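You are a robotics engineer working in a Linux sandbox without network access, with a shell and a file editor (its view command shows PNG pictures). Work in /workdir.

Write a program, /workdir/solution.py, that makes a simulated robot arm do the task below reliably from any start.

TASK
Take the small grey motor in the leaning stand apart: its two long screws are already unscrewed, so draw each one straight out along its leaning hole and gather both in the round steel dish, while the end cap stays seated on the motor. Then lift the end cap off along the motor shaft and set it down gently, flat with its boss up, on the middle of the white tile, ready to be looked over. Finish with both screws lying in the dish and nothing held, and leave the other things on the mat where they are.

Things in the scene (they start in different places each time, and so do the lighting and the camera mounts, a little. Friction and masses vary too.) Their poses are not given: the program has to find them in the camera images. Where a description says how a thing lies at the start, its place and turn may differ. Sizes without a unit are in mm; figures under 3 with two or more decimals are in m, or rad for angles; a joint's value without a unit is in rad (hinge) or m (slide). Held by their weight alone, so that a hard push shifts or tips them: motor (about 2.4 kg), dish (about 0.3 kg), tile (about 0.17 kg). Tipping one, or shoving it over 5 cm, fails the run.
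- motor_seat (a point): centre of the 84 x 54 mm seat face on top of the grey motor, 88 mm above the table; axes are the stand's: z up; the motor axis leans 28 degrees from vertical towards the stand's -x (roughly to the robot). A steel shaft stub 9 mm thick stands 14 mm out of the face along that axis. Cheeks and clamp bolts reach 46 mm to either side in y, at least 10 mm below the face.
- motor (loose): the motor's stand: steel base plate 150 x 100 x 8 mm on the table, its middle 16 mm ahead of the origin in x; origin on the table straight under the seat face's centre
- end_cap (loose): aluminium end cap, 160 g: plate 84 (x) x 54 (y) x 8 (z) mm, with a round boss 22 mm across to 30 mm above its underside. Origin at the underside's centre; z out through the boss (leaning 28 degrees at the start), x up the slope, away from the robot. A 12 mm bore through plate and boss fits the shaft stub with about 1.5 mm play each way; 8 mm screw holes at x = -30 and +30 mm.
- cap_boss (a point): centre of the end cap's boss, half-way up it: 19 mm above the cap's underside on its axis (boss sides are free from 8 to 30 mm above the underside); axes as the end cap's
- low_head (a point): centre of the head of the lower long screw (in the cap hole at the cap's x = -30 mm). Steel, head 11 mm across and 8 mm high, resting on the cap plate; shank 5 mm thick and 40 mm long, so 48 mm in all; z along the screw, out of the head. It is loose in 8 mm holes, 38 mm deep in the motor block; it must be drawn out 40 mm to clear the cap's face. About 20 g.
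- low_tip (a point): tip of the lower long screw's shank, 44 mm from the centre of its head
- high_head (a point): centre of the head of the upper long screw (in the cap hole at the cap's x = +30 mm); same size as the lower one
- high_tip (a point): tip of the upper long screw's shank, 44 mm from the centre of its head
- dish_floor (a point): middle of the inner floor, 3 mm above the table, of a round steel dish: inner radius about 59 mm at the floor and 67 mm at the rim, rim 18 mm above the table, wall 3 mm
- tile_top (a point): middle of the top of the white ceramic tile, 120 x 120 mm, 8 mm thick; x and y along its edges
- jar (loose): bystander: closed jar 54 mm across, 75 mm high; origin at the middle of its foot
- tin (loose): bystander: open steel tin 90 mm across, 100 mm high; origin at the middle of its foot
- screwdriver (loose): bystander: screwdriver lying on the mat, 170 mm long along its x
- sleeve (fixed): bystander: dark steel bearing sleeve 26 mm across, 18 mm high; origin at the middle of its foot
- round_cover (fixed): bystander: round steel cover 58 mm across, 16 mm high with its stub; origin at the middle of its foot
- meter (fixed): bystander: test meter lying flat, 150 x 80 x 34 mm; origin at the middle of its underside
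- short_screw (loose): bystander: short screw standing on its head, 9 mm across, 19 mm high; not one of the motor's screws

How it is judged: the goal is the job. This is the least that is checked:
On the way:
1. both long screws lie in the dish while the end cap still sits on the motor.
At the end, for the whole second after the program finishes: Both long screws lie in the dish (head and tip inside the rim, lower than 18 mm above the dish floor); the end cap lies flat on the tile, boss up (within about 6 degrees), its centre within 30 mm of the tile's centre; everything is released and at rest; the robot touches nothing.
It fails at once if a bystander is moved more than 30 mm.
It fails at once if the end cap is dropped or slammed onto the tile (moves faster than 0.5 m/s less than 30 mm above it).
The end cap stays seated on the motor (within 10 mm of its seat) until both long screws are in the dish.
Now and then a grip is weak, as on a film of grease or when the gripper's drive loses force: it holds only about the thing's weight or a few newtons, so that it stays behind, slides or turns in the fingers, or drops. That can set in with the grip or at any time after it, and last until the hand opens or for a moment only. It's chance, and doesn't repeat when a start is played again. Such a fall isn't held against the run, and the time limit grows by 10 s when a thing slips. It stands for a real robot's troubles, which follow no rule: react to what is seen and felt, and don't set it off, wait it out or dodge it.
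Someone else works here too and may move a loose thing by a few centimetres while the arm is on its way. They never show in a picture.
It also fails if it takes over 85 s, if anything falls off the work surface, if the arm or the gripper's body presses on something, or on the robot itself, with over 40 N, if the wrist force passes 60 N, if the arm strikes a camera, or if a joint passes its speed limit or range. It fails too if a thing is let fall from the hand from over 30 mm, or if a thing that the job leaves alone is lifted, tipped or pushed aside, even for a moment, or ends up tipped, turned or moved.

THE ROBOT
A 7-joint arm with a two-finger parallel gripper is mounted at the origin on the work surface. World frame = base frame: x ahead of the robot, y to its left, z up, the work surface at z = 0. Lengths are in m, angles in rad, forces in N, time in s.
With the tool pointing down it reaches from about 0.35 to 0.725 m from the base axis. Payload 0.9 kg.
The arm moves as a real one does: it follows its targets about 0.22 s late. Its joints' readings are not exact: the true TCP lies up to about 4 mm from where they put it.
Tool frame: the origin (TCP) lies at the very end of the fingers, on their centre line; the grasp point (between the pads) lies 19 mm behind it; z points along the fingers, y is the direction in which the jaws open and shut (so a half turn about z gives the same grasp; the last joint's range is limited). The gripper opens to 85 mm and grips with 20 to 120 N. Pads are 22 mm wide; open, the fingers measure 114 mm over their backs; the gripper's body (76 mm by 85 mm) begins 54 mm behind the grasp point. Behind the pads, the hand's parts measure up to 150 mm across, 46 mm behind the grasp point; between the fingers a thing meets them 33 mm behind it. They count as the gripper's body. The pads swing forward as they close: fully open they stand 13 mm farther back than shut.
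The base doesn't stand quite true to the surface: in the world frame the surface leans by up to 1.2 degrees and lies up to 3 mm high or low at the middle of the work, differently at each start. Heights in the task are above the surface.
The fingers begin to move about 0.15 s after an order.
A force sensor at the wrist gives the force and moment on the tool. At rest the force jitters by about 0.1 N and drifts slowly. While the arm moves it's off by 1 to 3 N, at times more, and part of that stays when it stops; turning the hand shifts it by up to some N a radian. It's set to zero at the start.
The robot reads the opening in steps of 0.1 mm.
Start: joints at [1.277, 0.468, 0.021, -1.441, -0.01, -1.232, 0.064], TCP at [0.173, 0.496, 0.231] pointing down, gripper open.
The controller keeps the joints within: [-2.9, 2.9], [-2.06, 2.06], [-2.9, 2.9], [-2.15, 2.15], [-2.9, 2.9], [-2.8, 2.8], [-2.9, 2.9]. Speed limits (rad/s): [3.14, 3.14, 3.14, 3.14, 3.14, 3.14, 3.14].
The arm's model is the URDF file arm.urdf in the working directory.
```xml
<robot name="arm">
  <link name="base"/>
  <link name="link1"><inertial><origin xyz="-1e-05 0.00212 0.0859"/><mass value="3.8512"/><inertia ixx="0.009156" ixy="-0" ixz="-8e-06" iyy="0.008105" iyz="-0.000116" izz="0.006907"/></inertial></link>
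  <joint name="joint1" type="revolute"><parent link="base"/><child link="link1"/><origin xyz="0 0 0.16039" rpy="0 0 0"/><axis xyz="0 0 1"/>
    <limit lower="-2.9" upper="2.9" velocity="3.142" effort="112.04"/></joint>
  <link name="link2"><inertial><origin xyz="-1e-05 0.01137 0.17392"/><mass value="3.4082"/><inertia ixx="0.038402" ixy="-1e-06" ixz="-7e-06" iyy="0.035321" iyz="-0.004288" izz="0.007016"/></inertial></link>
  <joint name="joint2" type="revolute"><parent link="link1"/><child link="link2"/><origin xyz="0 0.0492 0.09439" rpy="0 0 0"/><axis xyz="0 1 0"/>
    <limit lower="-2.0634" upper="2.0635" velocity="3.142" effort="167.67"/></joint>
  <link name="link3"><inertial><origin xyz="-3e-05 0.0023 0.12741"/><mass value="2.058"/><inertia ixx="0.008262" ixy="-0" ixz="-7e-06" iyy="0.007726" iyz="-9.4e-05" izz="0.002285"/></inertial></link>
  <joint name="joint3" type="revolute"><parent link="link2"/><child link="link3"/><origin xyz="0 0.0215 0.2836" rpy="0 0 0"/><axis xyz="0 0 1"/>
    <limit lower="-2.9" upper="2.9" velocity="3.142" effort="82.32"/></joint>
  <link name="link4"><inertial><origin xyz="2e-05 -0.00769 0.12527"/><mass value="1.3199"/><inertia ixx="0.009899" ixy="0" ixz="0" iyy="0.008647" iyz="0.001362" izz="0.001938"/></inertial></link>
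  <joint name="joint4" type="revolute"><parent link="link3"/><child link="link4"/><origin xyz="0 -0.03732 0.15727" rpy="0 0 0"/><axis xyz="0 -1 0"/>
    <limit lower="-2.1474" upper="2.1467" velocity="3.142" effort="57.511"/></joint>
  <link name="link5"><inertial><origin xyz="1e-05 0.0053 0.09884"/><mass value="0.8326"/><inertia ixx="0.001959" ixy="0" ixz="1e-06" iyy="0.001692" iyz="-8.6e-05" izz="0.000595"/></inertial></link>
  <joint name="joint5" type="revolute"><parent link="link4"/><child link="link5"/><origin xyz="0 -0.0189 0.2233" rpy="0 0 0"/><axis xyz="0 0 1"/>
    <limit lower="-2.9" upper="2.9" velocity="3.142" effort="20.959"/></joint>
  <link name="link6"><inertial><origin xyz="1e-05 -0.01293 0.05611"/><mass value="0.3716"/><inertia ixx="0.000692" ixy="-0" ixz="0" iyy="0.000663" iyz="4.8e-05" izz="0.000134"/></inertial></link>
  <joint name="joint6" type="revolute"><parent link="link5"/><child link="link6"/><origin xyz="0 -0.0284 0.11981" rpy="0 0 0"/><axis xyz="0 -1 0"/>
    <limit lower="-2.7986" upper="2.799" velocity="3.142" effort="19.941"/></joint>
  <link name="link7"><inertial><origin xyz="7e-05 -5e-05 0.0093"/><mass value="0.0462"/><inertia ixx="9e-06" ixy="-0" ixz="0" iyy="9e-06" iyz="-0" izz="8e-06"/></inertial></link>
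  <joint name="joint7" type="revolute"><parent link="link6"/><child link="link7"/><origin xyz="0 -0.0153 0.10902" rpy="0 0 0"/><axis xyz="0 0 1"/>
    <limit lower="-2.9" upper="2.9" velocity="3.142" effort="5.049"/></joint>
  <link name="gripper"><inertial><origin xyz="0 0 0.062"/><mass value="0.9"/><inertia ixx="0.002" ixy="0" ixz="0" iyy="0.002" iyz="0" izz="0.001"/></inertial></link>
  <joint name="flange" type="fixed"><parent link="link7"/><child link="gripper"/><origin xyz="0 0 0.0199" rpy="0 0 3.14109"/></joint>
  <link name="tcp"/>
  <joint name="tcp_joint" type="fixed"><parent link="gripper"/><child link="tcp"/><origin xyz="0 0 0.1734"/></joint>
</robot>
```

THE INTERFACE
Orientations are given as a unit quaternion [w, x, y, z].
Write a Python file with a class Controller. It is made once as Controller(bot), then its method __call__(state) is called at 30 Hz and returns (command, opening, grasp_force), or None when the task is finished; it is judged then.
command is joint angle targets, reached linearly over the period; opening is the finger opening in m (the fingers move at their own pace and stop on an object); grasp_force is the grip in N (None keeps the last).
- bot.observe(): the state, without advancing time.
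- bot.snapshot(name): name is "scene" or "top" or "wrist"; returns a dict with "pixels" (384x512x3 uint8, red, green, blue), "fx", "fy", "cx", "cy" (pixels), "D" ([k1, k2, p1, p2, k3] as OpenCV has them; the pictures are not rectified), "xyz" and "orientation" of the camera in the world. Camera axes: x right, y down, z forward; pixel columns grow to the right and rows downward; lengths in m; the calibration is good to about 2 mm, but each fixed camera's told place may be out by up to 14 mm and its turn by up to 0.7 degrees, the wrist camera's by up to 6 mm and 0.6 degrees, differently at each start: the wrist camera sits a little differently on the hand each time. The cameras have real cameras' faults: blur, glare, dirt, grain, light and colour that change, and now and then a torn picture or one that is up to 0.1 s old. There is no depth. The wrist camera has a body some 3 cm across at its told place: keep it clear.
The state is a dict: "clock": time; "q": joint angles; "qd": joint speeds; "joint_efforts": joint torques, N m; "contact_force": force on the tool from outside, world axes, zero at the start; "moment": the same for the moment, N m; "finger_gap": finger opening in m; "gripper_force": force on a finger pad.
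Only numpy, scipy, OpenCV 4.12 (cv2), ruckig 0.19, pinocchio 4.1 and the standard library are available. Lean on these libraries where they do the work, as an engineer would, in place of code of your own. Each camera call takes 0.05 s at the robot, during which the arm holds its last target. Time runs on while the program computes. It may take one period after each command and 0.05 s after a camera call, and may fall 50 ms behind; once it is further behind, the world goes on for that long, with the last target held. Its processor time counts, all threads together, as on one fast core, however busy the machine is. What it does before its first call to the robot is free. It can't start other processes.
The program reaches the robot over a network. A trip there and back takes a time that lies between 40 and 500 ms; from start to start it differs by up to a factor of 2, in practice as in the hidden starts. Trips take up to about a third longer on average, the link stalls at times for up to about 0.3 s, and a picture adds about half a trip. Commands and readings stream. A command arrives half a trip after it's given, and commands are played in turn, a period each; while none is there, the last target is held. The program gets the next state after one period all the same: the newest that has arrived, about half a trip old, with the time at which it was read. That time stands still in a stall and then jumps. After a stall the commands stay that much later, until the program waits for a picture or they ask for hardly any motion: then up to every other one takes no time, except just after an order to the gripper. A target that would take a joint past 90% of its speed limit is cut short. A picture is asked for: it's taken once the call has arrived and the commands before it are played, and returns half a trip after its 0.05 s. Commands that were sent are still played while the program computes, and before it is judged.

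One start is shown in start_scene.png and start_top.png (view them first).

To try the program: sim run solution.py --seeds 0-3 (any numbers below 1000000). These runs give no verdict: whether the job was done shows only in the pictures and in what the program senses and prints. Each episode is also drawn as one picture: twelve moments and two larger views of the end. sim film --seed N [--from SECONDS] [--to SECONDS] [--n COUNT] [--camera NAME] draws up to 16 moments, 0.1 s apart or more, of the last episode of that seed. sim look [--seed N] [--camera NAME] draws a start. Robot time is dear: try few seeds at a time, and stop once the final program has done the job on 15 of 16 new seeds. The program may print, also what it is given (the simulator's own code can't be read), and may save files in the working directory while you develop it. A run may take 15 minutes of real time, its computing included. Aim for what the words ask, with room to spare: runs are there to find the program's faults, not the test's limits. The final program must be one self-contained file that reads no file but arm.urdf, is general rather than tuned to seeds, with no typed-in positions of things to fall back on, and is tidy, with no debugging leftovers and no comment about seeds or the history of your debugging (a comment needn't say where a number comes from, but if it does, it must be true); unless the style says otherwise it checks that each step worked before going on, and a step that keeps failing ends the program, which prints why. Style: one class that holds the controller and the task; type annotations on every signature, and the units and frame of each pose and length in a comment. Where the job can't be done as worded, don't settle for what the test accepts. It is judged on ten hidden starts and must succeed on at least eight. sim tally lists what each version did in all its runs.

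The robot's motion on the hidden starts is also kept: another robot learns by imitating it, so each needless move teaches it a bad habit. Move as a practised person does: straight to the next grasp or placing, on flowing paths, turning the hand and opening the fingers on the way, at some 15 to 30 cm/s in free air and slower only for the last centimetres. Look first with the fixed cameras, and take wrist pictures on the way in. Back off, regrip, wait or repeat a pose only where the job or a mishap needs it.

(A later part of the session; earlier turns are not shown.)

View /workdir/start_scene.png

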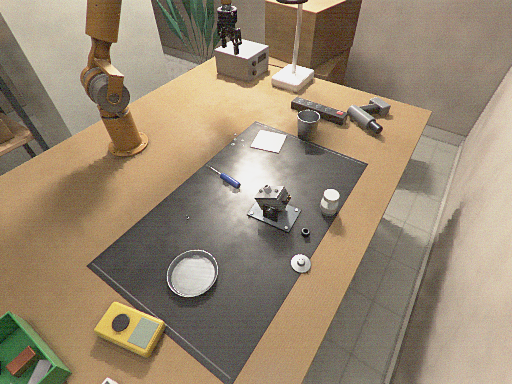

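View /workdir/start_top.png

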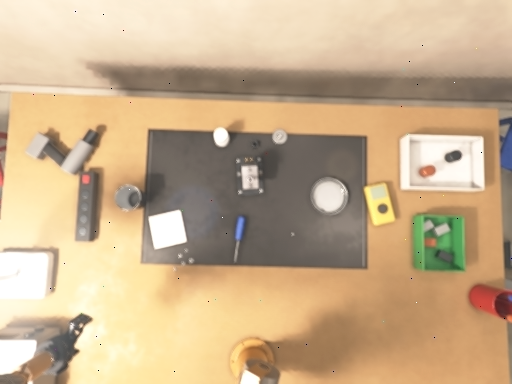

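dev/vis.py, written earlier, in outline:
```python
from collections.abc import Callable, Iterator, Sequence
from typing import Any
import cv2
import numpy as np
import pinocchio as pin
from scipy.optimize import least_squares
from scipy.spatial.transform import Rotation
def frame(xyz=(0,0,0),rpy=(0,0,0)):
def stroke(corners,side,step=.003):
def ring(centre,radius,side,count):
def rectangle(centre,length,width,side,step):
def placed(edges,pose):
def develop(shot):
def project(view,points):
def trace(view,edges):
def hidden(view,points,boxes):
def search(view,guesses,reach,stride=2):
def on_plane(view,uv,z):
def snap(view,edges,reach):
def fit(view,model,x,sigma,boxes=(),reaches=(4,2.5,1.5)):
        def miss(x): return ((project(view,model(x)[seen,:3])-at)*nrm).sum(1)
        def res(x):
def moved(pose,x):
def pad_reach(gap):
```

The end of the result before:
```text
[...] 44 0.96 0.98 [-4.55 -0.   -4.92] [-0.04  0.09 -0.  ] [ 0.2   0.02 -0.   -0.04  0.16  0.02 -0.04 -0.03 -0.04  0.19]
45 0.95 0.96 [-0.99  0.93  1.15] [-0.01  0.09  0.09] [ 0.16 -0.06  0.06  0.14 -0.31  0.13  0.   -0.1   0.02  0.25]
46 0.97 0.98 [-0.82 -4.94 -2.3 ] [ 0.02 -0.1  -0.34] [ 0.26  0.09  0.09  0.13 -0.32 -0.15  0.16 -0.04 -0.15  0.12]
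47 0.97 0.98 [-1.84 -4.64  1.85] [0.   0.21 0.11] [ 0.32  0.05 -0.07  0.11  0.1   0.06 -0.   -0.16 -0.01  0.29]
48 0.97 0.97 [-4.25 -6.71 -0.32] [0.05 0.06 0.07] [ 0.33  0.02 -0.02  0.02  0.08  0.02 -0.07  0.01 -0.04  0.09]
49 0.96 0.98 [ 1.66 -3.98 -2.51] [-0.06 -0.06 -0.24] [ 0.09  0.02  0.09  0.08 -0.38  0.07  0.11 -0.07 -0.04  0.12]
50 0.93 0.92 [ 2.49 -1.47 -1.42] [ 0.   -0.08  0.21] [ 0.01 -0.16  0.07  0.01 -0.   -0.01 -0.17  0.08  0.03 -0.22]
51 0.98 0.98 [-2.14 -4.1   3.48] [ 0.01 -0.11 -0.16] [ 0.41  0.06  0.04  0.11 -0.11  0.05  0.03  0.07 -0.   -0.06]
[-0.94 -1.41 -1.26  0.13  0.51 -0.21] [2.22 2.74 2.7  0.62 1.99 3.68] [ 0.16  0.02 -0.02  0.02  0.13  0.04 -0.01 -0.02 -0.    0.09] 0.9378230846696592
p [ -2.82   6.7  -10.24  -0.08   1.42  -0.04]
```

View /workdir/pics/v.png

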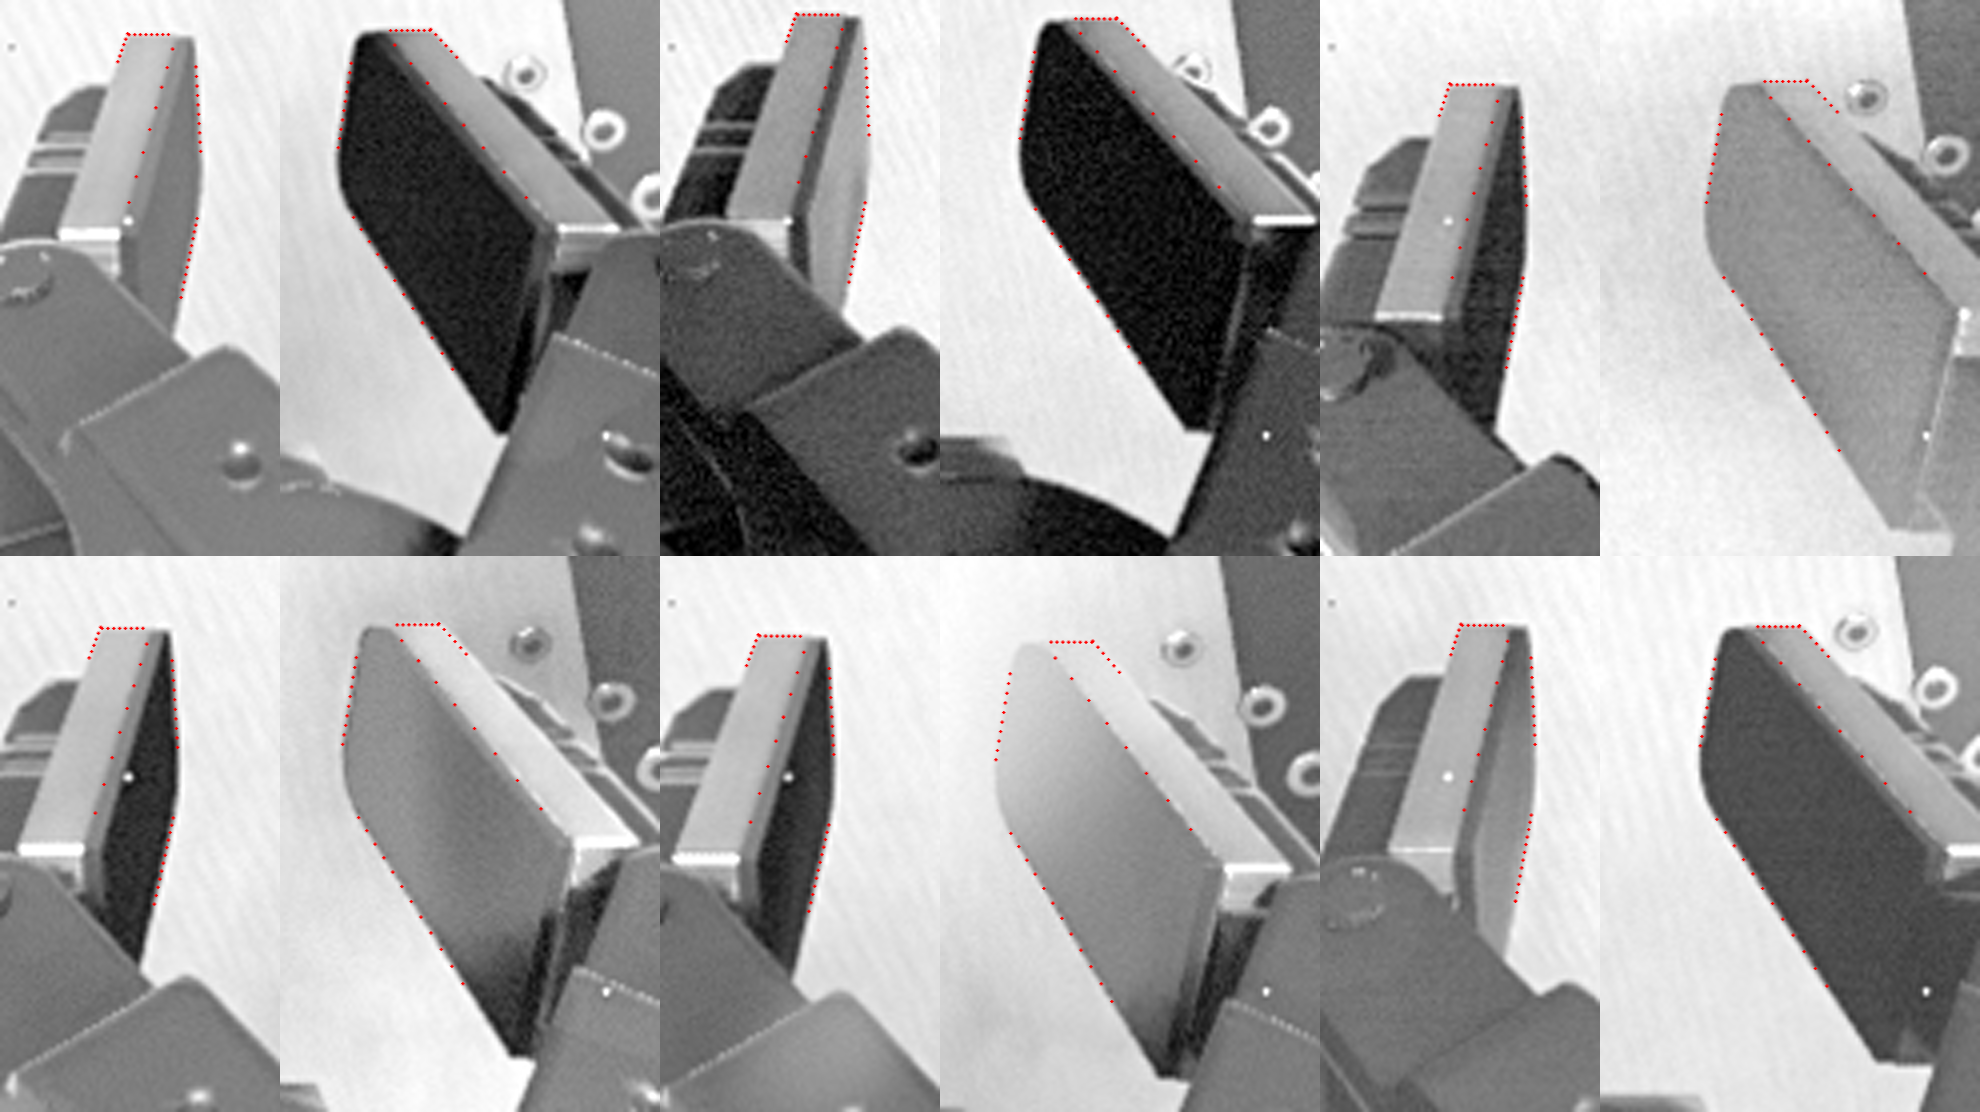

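```bash
cd /workdir; cat >> dev/vis.py <<'E'
_m=pin.buildModelFromUrdf('arm.urdf');_d=_m.createData()
def fk(q):
    pin.framesForwardKinematics(_m,_d,q);return _d.oMf[_m.getFrameId('tcp')].copy()
def pad_edges(gap):
    lines=[([(.011,.0067,-.009),(.011,.0067,-.003)],.001),([(.011,.0063,-.0028),(.011,.0015,-.0028)],.0006),([(.006,0,0),(-.006,0,0)],.0012),([(-.0102,0,-.005),(-.0102,0,-.02)],.0012)]
    return np.vstack([stroke((np.array(l)+[0,gap/2,pad_reach(gap)])*[1,s,1],-s,step) for s in (1,-1) for l,step in lines])
def calibrate(shot,st):
    v=develop(shot);C=fk(st['q']).actInv(v['pose']);v['pose']=pin.SE3.Identity()
    e=placed(pad_edges(st['finger_gap']),C.inverse())
    zs=np.arange(-.008,.0081,.001)
    sc,i,sh=search(v,[placed(e,frame((0,0,z))) for z in zs],24,1)
    x,q=fit(v,lambda x:placed(e,moved(v['pose'],x)),np.r_[sh/345*.152,zs[i],0,0,0],[.01]*3+[.004]*3,reaches=(3,2,1.5))
    return moved(v['pose'],x).inverse(),q
np.set_printoptions(precision=2,suppress=True,linewidth=200)
E
cat > dev/t_mot.py <<'E'
import sys,pickle,glob,time;sys.path.insert(0,'dev')
from vis import *
SEAT=frame((0,0,.088),(0,-LEAN,0))
cap=np.vstack([rectangle((0,0,.008),.084,.054,1,.004),ring((0,0,.03),.006,-1,16)])
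ims=[]
for f,g in [('0.5101',(.59,-.046,-.35)),('0.5239',(.634,-.046,-.436))]:
    o=pickle.load(open(f'data/p2_{f}.pkl','rb'));_,s,st,_=o['snaps'][2]
    M,q=calibrate(s,st);print(q,M.translation*1e3)
    for t,s,st,_ in o['snaps']:
        if t!='motor':continue
        v=develop(s);v['pose']=v['pose']*M
        G=[frame((g[0],g[1],0),(0,0,g[2]+y)) for y in np.radians(np.arange(-9,10,3))]
        sc,i,sh=search(v,[placed(cap,T*SEAT) for T in G],40)
        c=G[i]*np.array([0,0,.095]);d=on_plane(v,project(v,c)+sh,.095)-c
        T0=moved(G[i],np.r_[d,0,0,0])*SEAT
        x,q=fit(v,lambda x:placed(cap,moved(T0,x)),np.zeros(6),[.02,.02,.01,.01,.01,.1])
        T=moved(T0,x);S=T*SEAT.inverse();print(sc,q,T.translation*1e3,np.degrees(pin.rpy.matrixToRpy(S.rotation)))
        E=[placed(cap,T),placed(rectangle((.016,0,.008),.15,.1,0,.004),S)]
        for sx in(1,-1):
          for sy in (1,-1):
            b=lambda x:placed(ring((.016+sx*.062+x[0],sy*.038+x[1],.012),.006+x[2],1,16),S)
            y,q=fit(v,b,np.zeros(3),[.01]*3,reaches=(5,3,1.5));E.append(b(y));print('  bolt',sx,sy,round(q,2),(y+[.016+sx*.062,sy*.038,.006])*1e3)
        for sx in (1,-1):
            b=lambda x:placed(ring((sx*.03+x[0],x[1],.016),.0025+x[2],-1,12),T)
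            y,q=fit(v,b,np.zeros(3),[.01]*3,reaches=(3,2,1.5));E.append(b(y));print('  sock',sx,round(q,2),(y+[sx*.03,0,.0025])*1e3)
        ims.append(draw(v,np.vstack(E),(225,80,385,300)))
cv2.imwrite('pics/v.png',np.vstack([np.hstack(ims[:3]),np.hstack(ims[3:])]))
E
OMP_NUM_THREADS=1 python dev/t_mot.py
```

View /workdir/pics/v.png

```text
0.991342535191295 [-0.37 -2.69 -0.96]
0.6431629061698914 0.7540497003476675 [575.99 -55.27  87.38] [ -0.13  -0.12 -19.52]
  bolt 1 1 1.0 [77.46 41.1   6.  ]
  bolt 1 -1 0.74 [ 77.08 -38.49   6.43]
  bolt -1 1 1.0 [-43.96  40.64   6.07]
  bolt -1 -1 0.94 [-43.95 -39.06   5.64]
  sock 1 1.0 [29.75 -0.6   2.37]
  sock -1 1.0 [-29.95  -0.46   2.37]
0.6010560989379883 0.71892707281781 [576.2  -55.08  87.6 ] [ -0.07  -0.1  -19.62]
  bolt 1 1 1.0 [77.38 41.05  5.98]
  bolt 1 -1 0.48 [ 75.74 -37.24   8.07]
  bolt -1 1 0.69 [-44.29  40.41   6.16]
  bolt -1 -1 0.39 [-47.24 -38.42   3.47]
  sock 1 1.0 [29.63 -0.55  2.42]
  sock -1 1.0 [-30.07  -0.6    2.37]
0.4821869134902954 0.6958811252381115 [576.25 -54.45  88.72] [ -0.41  -0.62 -19.59]
  bolt 1 1 1.0 [76.42 40.93  5.95]
  bolt 1 -1 0.69 [ 78.59 -39.9    3.45]
  bolt -1 1 0.43 [-47.83  39.24   3.98]
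  bolt -1 -1 0.12 [-43.44 -39.8    7.26]
  sock 1 1.0 [29.85 -0.88  2.42]
  sock -1 1.0 [-29.7   -0.83   2.42]
0.98766797716133 [-1.5  -2.21  1.45]
0.7122347354888916 0.8684577860840434 [623.79 -52.44  94.17] [ -0.18  -0.25 -27.74]
  bolt 1 1 1.0 [76.07 40.58  6.14]
  bolt 1 -1 0.61 [ 78.57 -38.19   3.98]
  bolt -1 1 1.0 [-44.1   40.28   6.31]
  bolt -1 -1 0.87 [-44.06 -38.73   6.26]
  sock 1 1.0 [29.46 -0.87  2.11]
  sock -1 1.0 [-29.65  -0.7    2.27]
0.711947500705719 0.7988072539836005 [624.17 -52.72  93.34] [ -0.09  -0.12 -27.63]
  bolt 1 1 1.0 [76.39 40.33  6.15]
  bolt 1 -1 0.56 [ 77.58 -38.45   4.82]
  bolt -1 1 1.0 [-44.11  40.29   6.24]
  bolt -1 -1 0.25 [-45.03 -36.81   4.52]
  sock 1 1.0 [29.42 -0.86  2.25]
  sock -1 1.0 [-29.8   -0.6    2.32]
0.5928537845611572 0.6982138166128934 [624.59 -52.63  93.75] [  0.01  -0.41 -28.05]
  bolt 1 1 1.0 [75.2  40.37  6.06]
  bolt 1 -1 0.67 [ 77.86 -39.06   3.63]
  bolt -1 1 0.62 [-45.92  38.69   7.21]
  bolt -1 -1 0.13 [-49.31 -34.9    8.24]
  sock 1 1.0 [29.29 -0.78  2.31]
  sock -1 1.0 [-29.74  -0.91   2.37]
```

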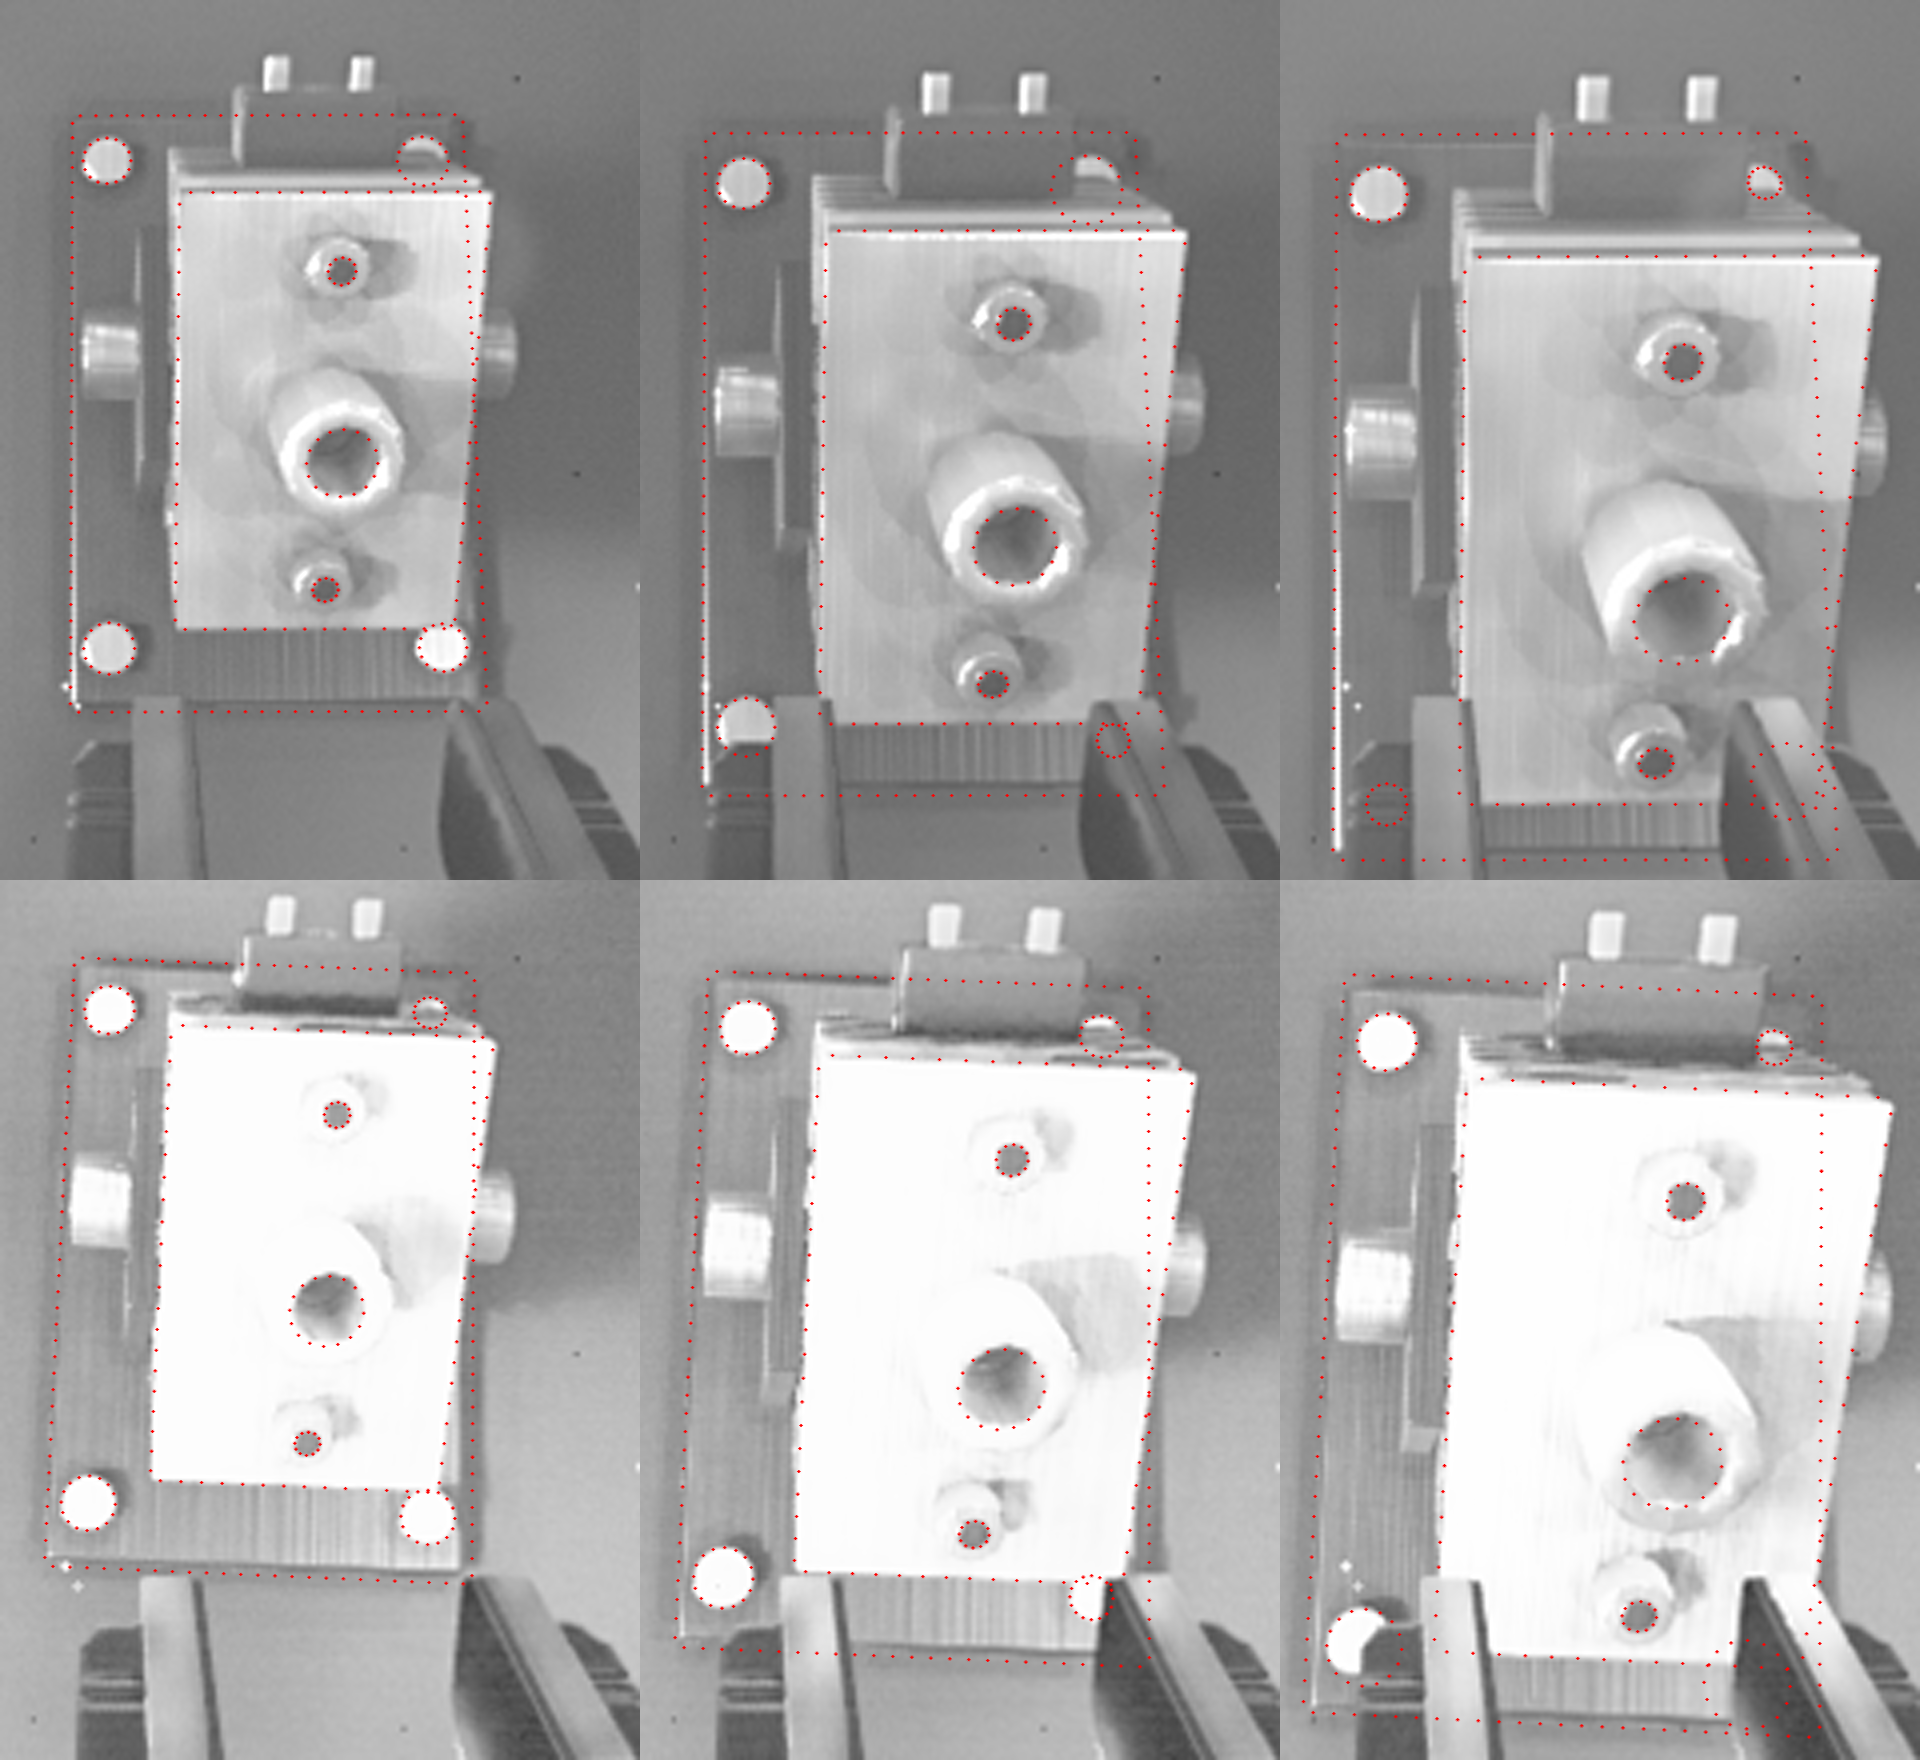

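```bash
cd /workdir; cat > dev/mklooks.py <<'E'
# dev only: give the free "look" pictures an approximate calibration from the mat's outline
import sys,pickle,glob;sys.path.insert(0,'dev')
from vis import *
o=pickle.load(open(sorted(glob.glob('data/probe_*.pkl'))[2],'rb'))
mat=rectangle((.6,0,0),.51,.85,-1,.015)
out={};rng=np.random.default_rng(0)
for k in range(4,52):
  out[k]={}
  for n,s in o['snaps'][:2]:
    s=dict(s,pixels=cv2.imread(f'looks/{n}_{k}.png')[:,:,::-1].copy());v=develop(s);C=v['pose']
    H=[frame((0,0,z),(0,0,r))for z in np.arange(-.04,.041,.02) for r in np.radians(np.arange(-4,4.1,1))]
    sc,i,sh=search(v,[placed(mat,C*h*C.inverse()) for h in H],40,3)
    h=frame((0,0,0),(-sh[1]/300,sh[0]/300,0))*H[i]
    x,q=fit(v,lambda x:placed(mat,C*moved(h,x)*C.inverse()),np.zeros(6),[.02]*3+[.02]*3,reaches=(10,6,4,2))
    T=C*moved(h,x).inverse()
    if q<.6:print(k,n,sc,q)
    T=moved(T,np.r_[rng.uniform(-.008,.008,3),rng.uniform(-.007,.007,3)])
    out[k][n]=dict(s,xyz=T.translation.copy(),orientation=Rotation.from_matrix(T.rotation).as_quat(scalar_first=True))
for k,f in enumerate(sorted(glob.glob('data/p2_*.pkl'))):
    o=pickle.load(open(f,'rb'));out[100+k]={t:s for t,s,_,_ in o['snaps'][:2]}
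pickle.dump(out,open('data/looks.pkl','wb'))
E
OMP_NUM_THREADS=1 python dev/mklooks.py
cat > dev/coarse2.py <<'E'
import sys,pickle,glob,time;sys.path.insert(0,'dev')
from vis import *
SEAT=frame((0,0,.088),(0,-LEAN,0))
TILE=rectangle((0,0,.008),.12,.12,1,.006)
DISH=np.vstack([ring((0,0,.018),.07,1,48),ring((0,0,.003),.057,1,32)])
BOLTS=np.vstack([ring((.016+x,y,.012),.006,1,12) for x in(-.06,.06) for y in(-.04,.04)])
MOTOR=np.vstack([placed(rectangle((0,0,.008),.084,.054,1,.006),SEAT),BOLTS])
tile=lambda x,y:np.maximum(abs(x),abs(y))<.06
dish=lambda x,y:np.interp(np.hypot(x,y),[.052,.058,.068,.072],[1,.5,.4,0])
def motor(x,y):
    return 1.0*((abs(x+.004)<.038)&(abs(y)<.027))+1.5*(np.hypot(abs(x-.015)-.056,abs(y)-.037)<.007)
PIX=.004
def proposals(view,shade,z,yaws,taken,count):
    grid=np.dstack(np.meshgrid(np.arange(.28,.86,PIX),np.arange(-.55,.55,PIX),[z],indexing='ij'))
    plan=cv2.remap(view['grey'],project(view,grid).astype(np.float32),None,cv2.INTER_LINEAR)
    n=21;x,y=np.mgrid[-n:n+1,-n:n+1]*PIX;grid=grid[n:-n,n:-n]
    S=np.array([cv2.matchTemplate(plan,cv2.GaussianBlur(shade(np.cos(a)*x+np.sin(a)*y,np.cos(a)*y-np.sin(a)*x).astype(np.float32),(0,0),.8),cv2.TM_CCOEFF_NORMED) for a in yaws])
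    best=S.max(0);out=[]
    for p in taken: best[np.hypot(*(grid-p.translation).T[:2]).T<.11]=-1
    for _ in range(count):
        i,j=np.unravel_index(best.argmax(),best.shape)
        out.append((frame((*grid[i,j,:2],0),(0,0,yaws[S[:,i,j].argmax()])),best[i,j]))
        best[max(i-12,0):i+13,max(j-12,0):j+13]=-1
    return out
def find(top,scene):
    found=[];dbg=[]
    for shade,z,yaws,E,cnt in [(tile,.008,np.arange(-45,45,10),TILE,3),(dish,.01,[0],DISH,4),(motor,.08,np.arange(-40,41,8),MOTOR,5)]:
        c=[]
        for p,ncc in proposals(top,shade,z,np.radians(yaws),found,cnt):
            G=[p*frame(rpy=(0,0,a)) for a in (np.radians([-8,-4,0,4,8]) if len(yaws)>1 else [0])]
            a,i,sh=search(top,[placed(E,g) for g in G],3,1);b=search(scene,[placed(E,g) for g in G],12,1)[0]
            cc=G[i]*np.array([0,0,z]);d=on_plane(top,project(top,cc)+sh,z)-cc
            c.append((a+b+.5*ncc,a,b,ncc,moved(G[i],np.r_[d,0,0,0])))
        c.sort(key=lambda r:-r[0]);found.append(c[0][4]);dbg.append([c[0][:4],c[1][:4]])
    return found,np.array(dbg)
if __name__=='__main__':
  L=pickle.load(open('data/looks.pkl','rb'));ims=[]
  for k in sorted(L):
    t=time.process_time();top,scene=develop(L[k]['top']),develop(L[k]['scene']);f,dbg=find(top,scene)
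    print(k,dbg[:,0].ravel(),'second',dbg[:,1,0],round(time.process_time()-t,3))
    ims.append(draw(top,np.vstack([placed(E,p) for E,p in zip([TILE,DISH,MOTOR],f)]),(160,140,360,255),2))
  ims+=[ims[0]*0]*3
  cv2.imwrite('pics/v.png',np.vstack([np.hstack(ims[i:i+5]) for i in range(0,55,5)]))
E
OMP_NUM_THREADS=1 python dev/coarse2.py
```

View /workdir/pics/v.png

```text
4 [2.44 0.98 0.97 0.98 2.35 0.96 0.91 0.97 2.12 0.94 0.77 0.79] second [1.56 1.13 1.01] 0.054
5 [2.42 0.98 0.97 0.93 2.27 0.96 0.83 0.97 2.09 0.96 0.75 0.77] second [1.63 0.87 0.87] 0.048
6 [2.31 0.97 0.87 0.96 2.17 0.9  0.78 0.97 1.97 0.93 0.61 0.86] second [1.56 0.91 0.79] 0.047
7 [2.44 0.98 0.98 0.97 2.38 0.92 0.98 0.96 2.02 0.95 0.67 0.81] second [1.63 0.82 0.94] 0.046
8 [2.44 0.98 0.97 0.98 2.34 0.97 0.88 0.97 2.11 0.94 0.74 0.86] second [1.61 0.84 0.98] 0.046
9 [2.4  0.96 0.98 0.93 2.24 0.91 0.87 0.93 2.12 0.93 0.82 0.74] second [1.59 0.86 0.89] 0.046
10 [2.42 0.98 0.96 0.96 2.36 0.94 0.94 0.96 1.88 0.94 0.53 0.82] second [1.59 0.74 0.88] 0.045
11 [2.42 0.97 0.97 0.95 2.23 0.88 0.93 0.86 2.06 0.88 0.81 0.73] second [1.64 1.27 0.93] 0.046
12 [2.45 0.98 0.98 0.98 2.34 0.9  0.97 0.96 2.06 0.91 0.77 0.77] second [1.65 0.98 1.22] 0.046
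13 [2.43 0.96 0.98 0.96 2.38 0.91 0.98 0.97 2.07 0.87 0.83 0.75] second [1.51 0.86 0.86] 0.046
14 [2.43 0.98 0.98 0.93 2.34 0.92 0.94 0.96 2.07 0.92 0.81 0.67] second [1.51 0.77 0.86] 0.045
15 [2.46 0.98 0.98 0.99 2.43 0.98 0.96 0.98 1.93 0.92 0.67 0.68] second [1.68 0.76 0.88] 0.046
16 [2.45 0.98 0.99 0.99 2.21 0.91 0.83 0.94 2.14 0.92 0.84 0.76] second [1.6  0.77 0.82] 0.045
17 [2.32 0.98 0.86 0.95 2.24 0.97 0.8  0.94 2.09 0.94 0.74 0.82] second [1.56 0.97 0.9 ] 0.045
18 [2.37 0.96 0.97 0.89 2.39 0.96 0.95 0.96 2.08 0.92 0.82 0.69] second [1.68 0.77 0.96] 0.045
19 [2.46 0.98 0.98 0.99 2.35 0.94 0.93 0.95 2.09 0.91 0.77 0.84] second [1.62 0.74 0.83] 0.045
20 [2.44 0.98 0.98 0.96 2.27 0.95 0.85 0.96 2.12 0.91 0.83 0.78] second [1.55 0.77 0.86] 0.045
21 [2.43 0.98 0.98 0.94 2.37 0.97 0.92 0.97 1.88 0.92 0.59 0.74] second [1.58 1.02 0.87] 0.046
22 [2.43 0.98 0.98 0.96 2.19 0.88 0.85 0.93 2.08 0.92 0.76 0.83] second [1.71 0.93 0.92] 0.046
23 [2.43 0.98 0.97 0.96 2.4  0.97 0.95 0.98 2.05 0.95 0.68 0.83] second [1.62 0.71 0.81] 0.045
24 [2.44 0.98 0.98 0.97 2.42 0.96 0.97 0.97 2.17 0.92 0.84 0.82] second [1.57 1.03 1.  ] 0.046
25 [2.45 0.97 0.98 0.98 2.22 0.89 0.86 0.95 2.06 0.9  0.77 0.78] second [1.53 0.87 0.75] 0.045
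26 [2.41 0.98 0.97 0.93 2.34 0.94 0.91 0.97 2.11 0.91 0.79 0.84] second [1.56 0.72 0.96] 0.046
27 [2.15 0.98 0.68 0.98 2.32 0.92 0.92 0.96 2.06 0.94 0.72 0.81] second [1.62 0.83 0.92] 0.045
28 [2.43 0.98 0.96 0.98 2.35 0.93 0.93 0.97 2.07 0.94 0.71 0.84] second [1.61 1.   0.95] 0.045
29 [2.46 0.98 0.99 0.97 2.35 0.92 0.95 0.94 2.19 0.94 0.8  0.89] second [1.79 0.87 0.92] 0.045
30 [2.44 0.98 0.97 0.98 2.14 0.94 0.72 0.97 2.04 0.9  0.8  0.68] second [1.61 0.79 0.97] 0.045
31 [2.44 0.97 0.98 0.99 2.33 0.92 0.94 0.95 2.   0.88 0.75 0.74] second [1.65 0.73 0.87] 0.046
32 [2.45 0.98 0.98 0.99 2.45 0.99 0.98 0.97 2.16 0.92 0.81 0.86] second [1.72 1.01 0.86] 0.044
33 [2.45 0.98 0.97 0.99 2.36 0.99 0.89 0.97 1.84 0.95 0.47 0.84] second [1.6 0.8 0.9] 0.046
34 [2.28 0.98 0.81 0.98 2.31 0.97 0.85 0.98 1.94 0.92 0.59 0.84] second [1.68 0.69 0.82] 0.046
35 [2.46 0.98 0.99 0.99 2.43 0.98 0.97 0.97 2.16 0.95 0.83 0.77] second [1.64 0.93 0.89] 0.046
36 [2.46 0.98 0.99 0.98 2.36 0.91 0.98 0.94 2.13 0.94 0.79 0.8 ] second [1.57 0.77 0.9 ] 0.045
37 [2.42 0.98 0.96 0.96 2.01 0.85 0.72 0.9  1.91 0.94 0.55 0.82] second [1.44 0.71 1.03] 0.046
38 [2.46 0.98 0.99 0.98 2.13 0.96 0.7  0.93 1.97 0.91 0.68 0.76] second [1.69 0.78 0.89] 0.046
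39 [2.34 0.98 0.88 0.95 2.45 0.99 0.98 0.95 2.13 0.93 0.8  0.79] second [1.67 0.85 1.12] 0.045
40 [2.45 0.98 0.98 0.98 2.24 0.94 0.84 0.93 1.81 0.95 0.43 0.86] second [1.59 0.79 0.91] 0.046
41 [2.44 0.98 0.98 0.98 2.27 0.93 0.91 0.87 2.13 0.95 0.78 0.81] second [1.49 1.02 0.94] 0.046
42 [2.46 0.98 0.99 0.98 2.14 0.86 0.83 0.91 2.15 0.92 0.85 0.76] second [1.52 0.76 0.92] 0.046
43 [2.43 0.98 0.97 0.96 2.36 0.93 0.95 0.95 2.2  0.92 0.88 0.79] second [1.53 1.02 0.89] 0.046
44 [2.46 0.98 0.99 0.98 2.37 0.96 0.94 0.93 2.14 0.93 0.83 0.77] second [1.61 0.82 0.97] 0.046
45 [2.39 0.98 0.92 0.97 1.87 0.91 0.5  0.93 2.11 0.95 0.76 0.8 ] second [1.31 0.78 1.02] 0.046
46 [2.41 0.98 0.94 0.98 2.08 0.97 0.63 0.97 1.86 0.95 0.51 0.82] second [1.7  0.93 0.79] 0.047
47 [2.42 0.98 0.95 0.99 2.39 0.98 0.92 0.98 1.76 0.94 0.41 0.82] second [1.69 1.02 0.72] 0.046
48 [2.38 0.98 0.91 0.99 2.23 0.95 0.79 0.97 1.87 0.92 0.59 0.71] second [1.63 0.64 0.86] 0.045
49 [2.46 0.98 0.98 0.98 2.26 0.93 0.84 0.96 2.13 0.94 0.78 0.81] second [1.68 0.79 0.9 ] 0.046
50 [2.45 0.98 0.98 0.98 2.31 0.89 0.95 0.93 2.18 0.94 0.87 0.75] second [1.57 0.85 0.87] 0.046
51 [2.24 0.98 0.77 0.97 2.31 0.97 0.86 0.97 1.82 0.95 0.46 0.84] second [1.56 1.01 0.96] 0.046
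100 [2.44 0.98 0.98 0.98 2.32 0.9  0.94 0.94 2.08 0.91 0.8  0.75] second [1.69 0.83 0.97] 0.045
101 [2.43 0.98 0.98 0.97 2.25 0.9  0.87 0.96 1.99 0.87 0.74 0.77] second [1.59 0.75 0.95] 0.047
102 [2.45 0.98 0.99 0.96 2.14 0.94 0.72 0.95 1.1  0.37 0.42 0.62] second [1.64 0.83 0.85] 0.046
103 [2.44 0.98 0.98 0.96 2.28 0.98 0.81 0.98 2.09 0.93 0.77 0.78] second [1.61 1.03 0.89] 0.045
```

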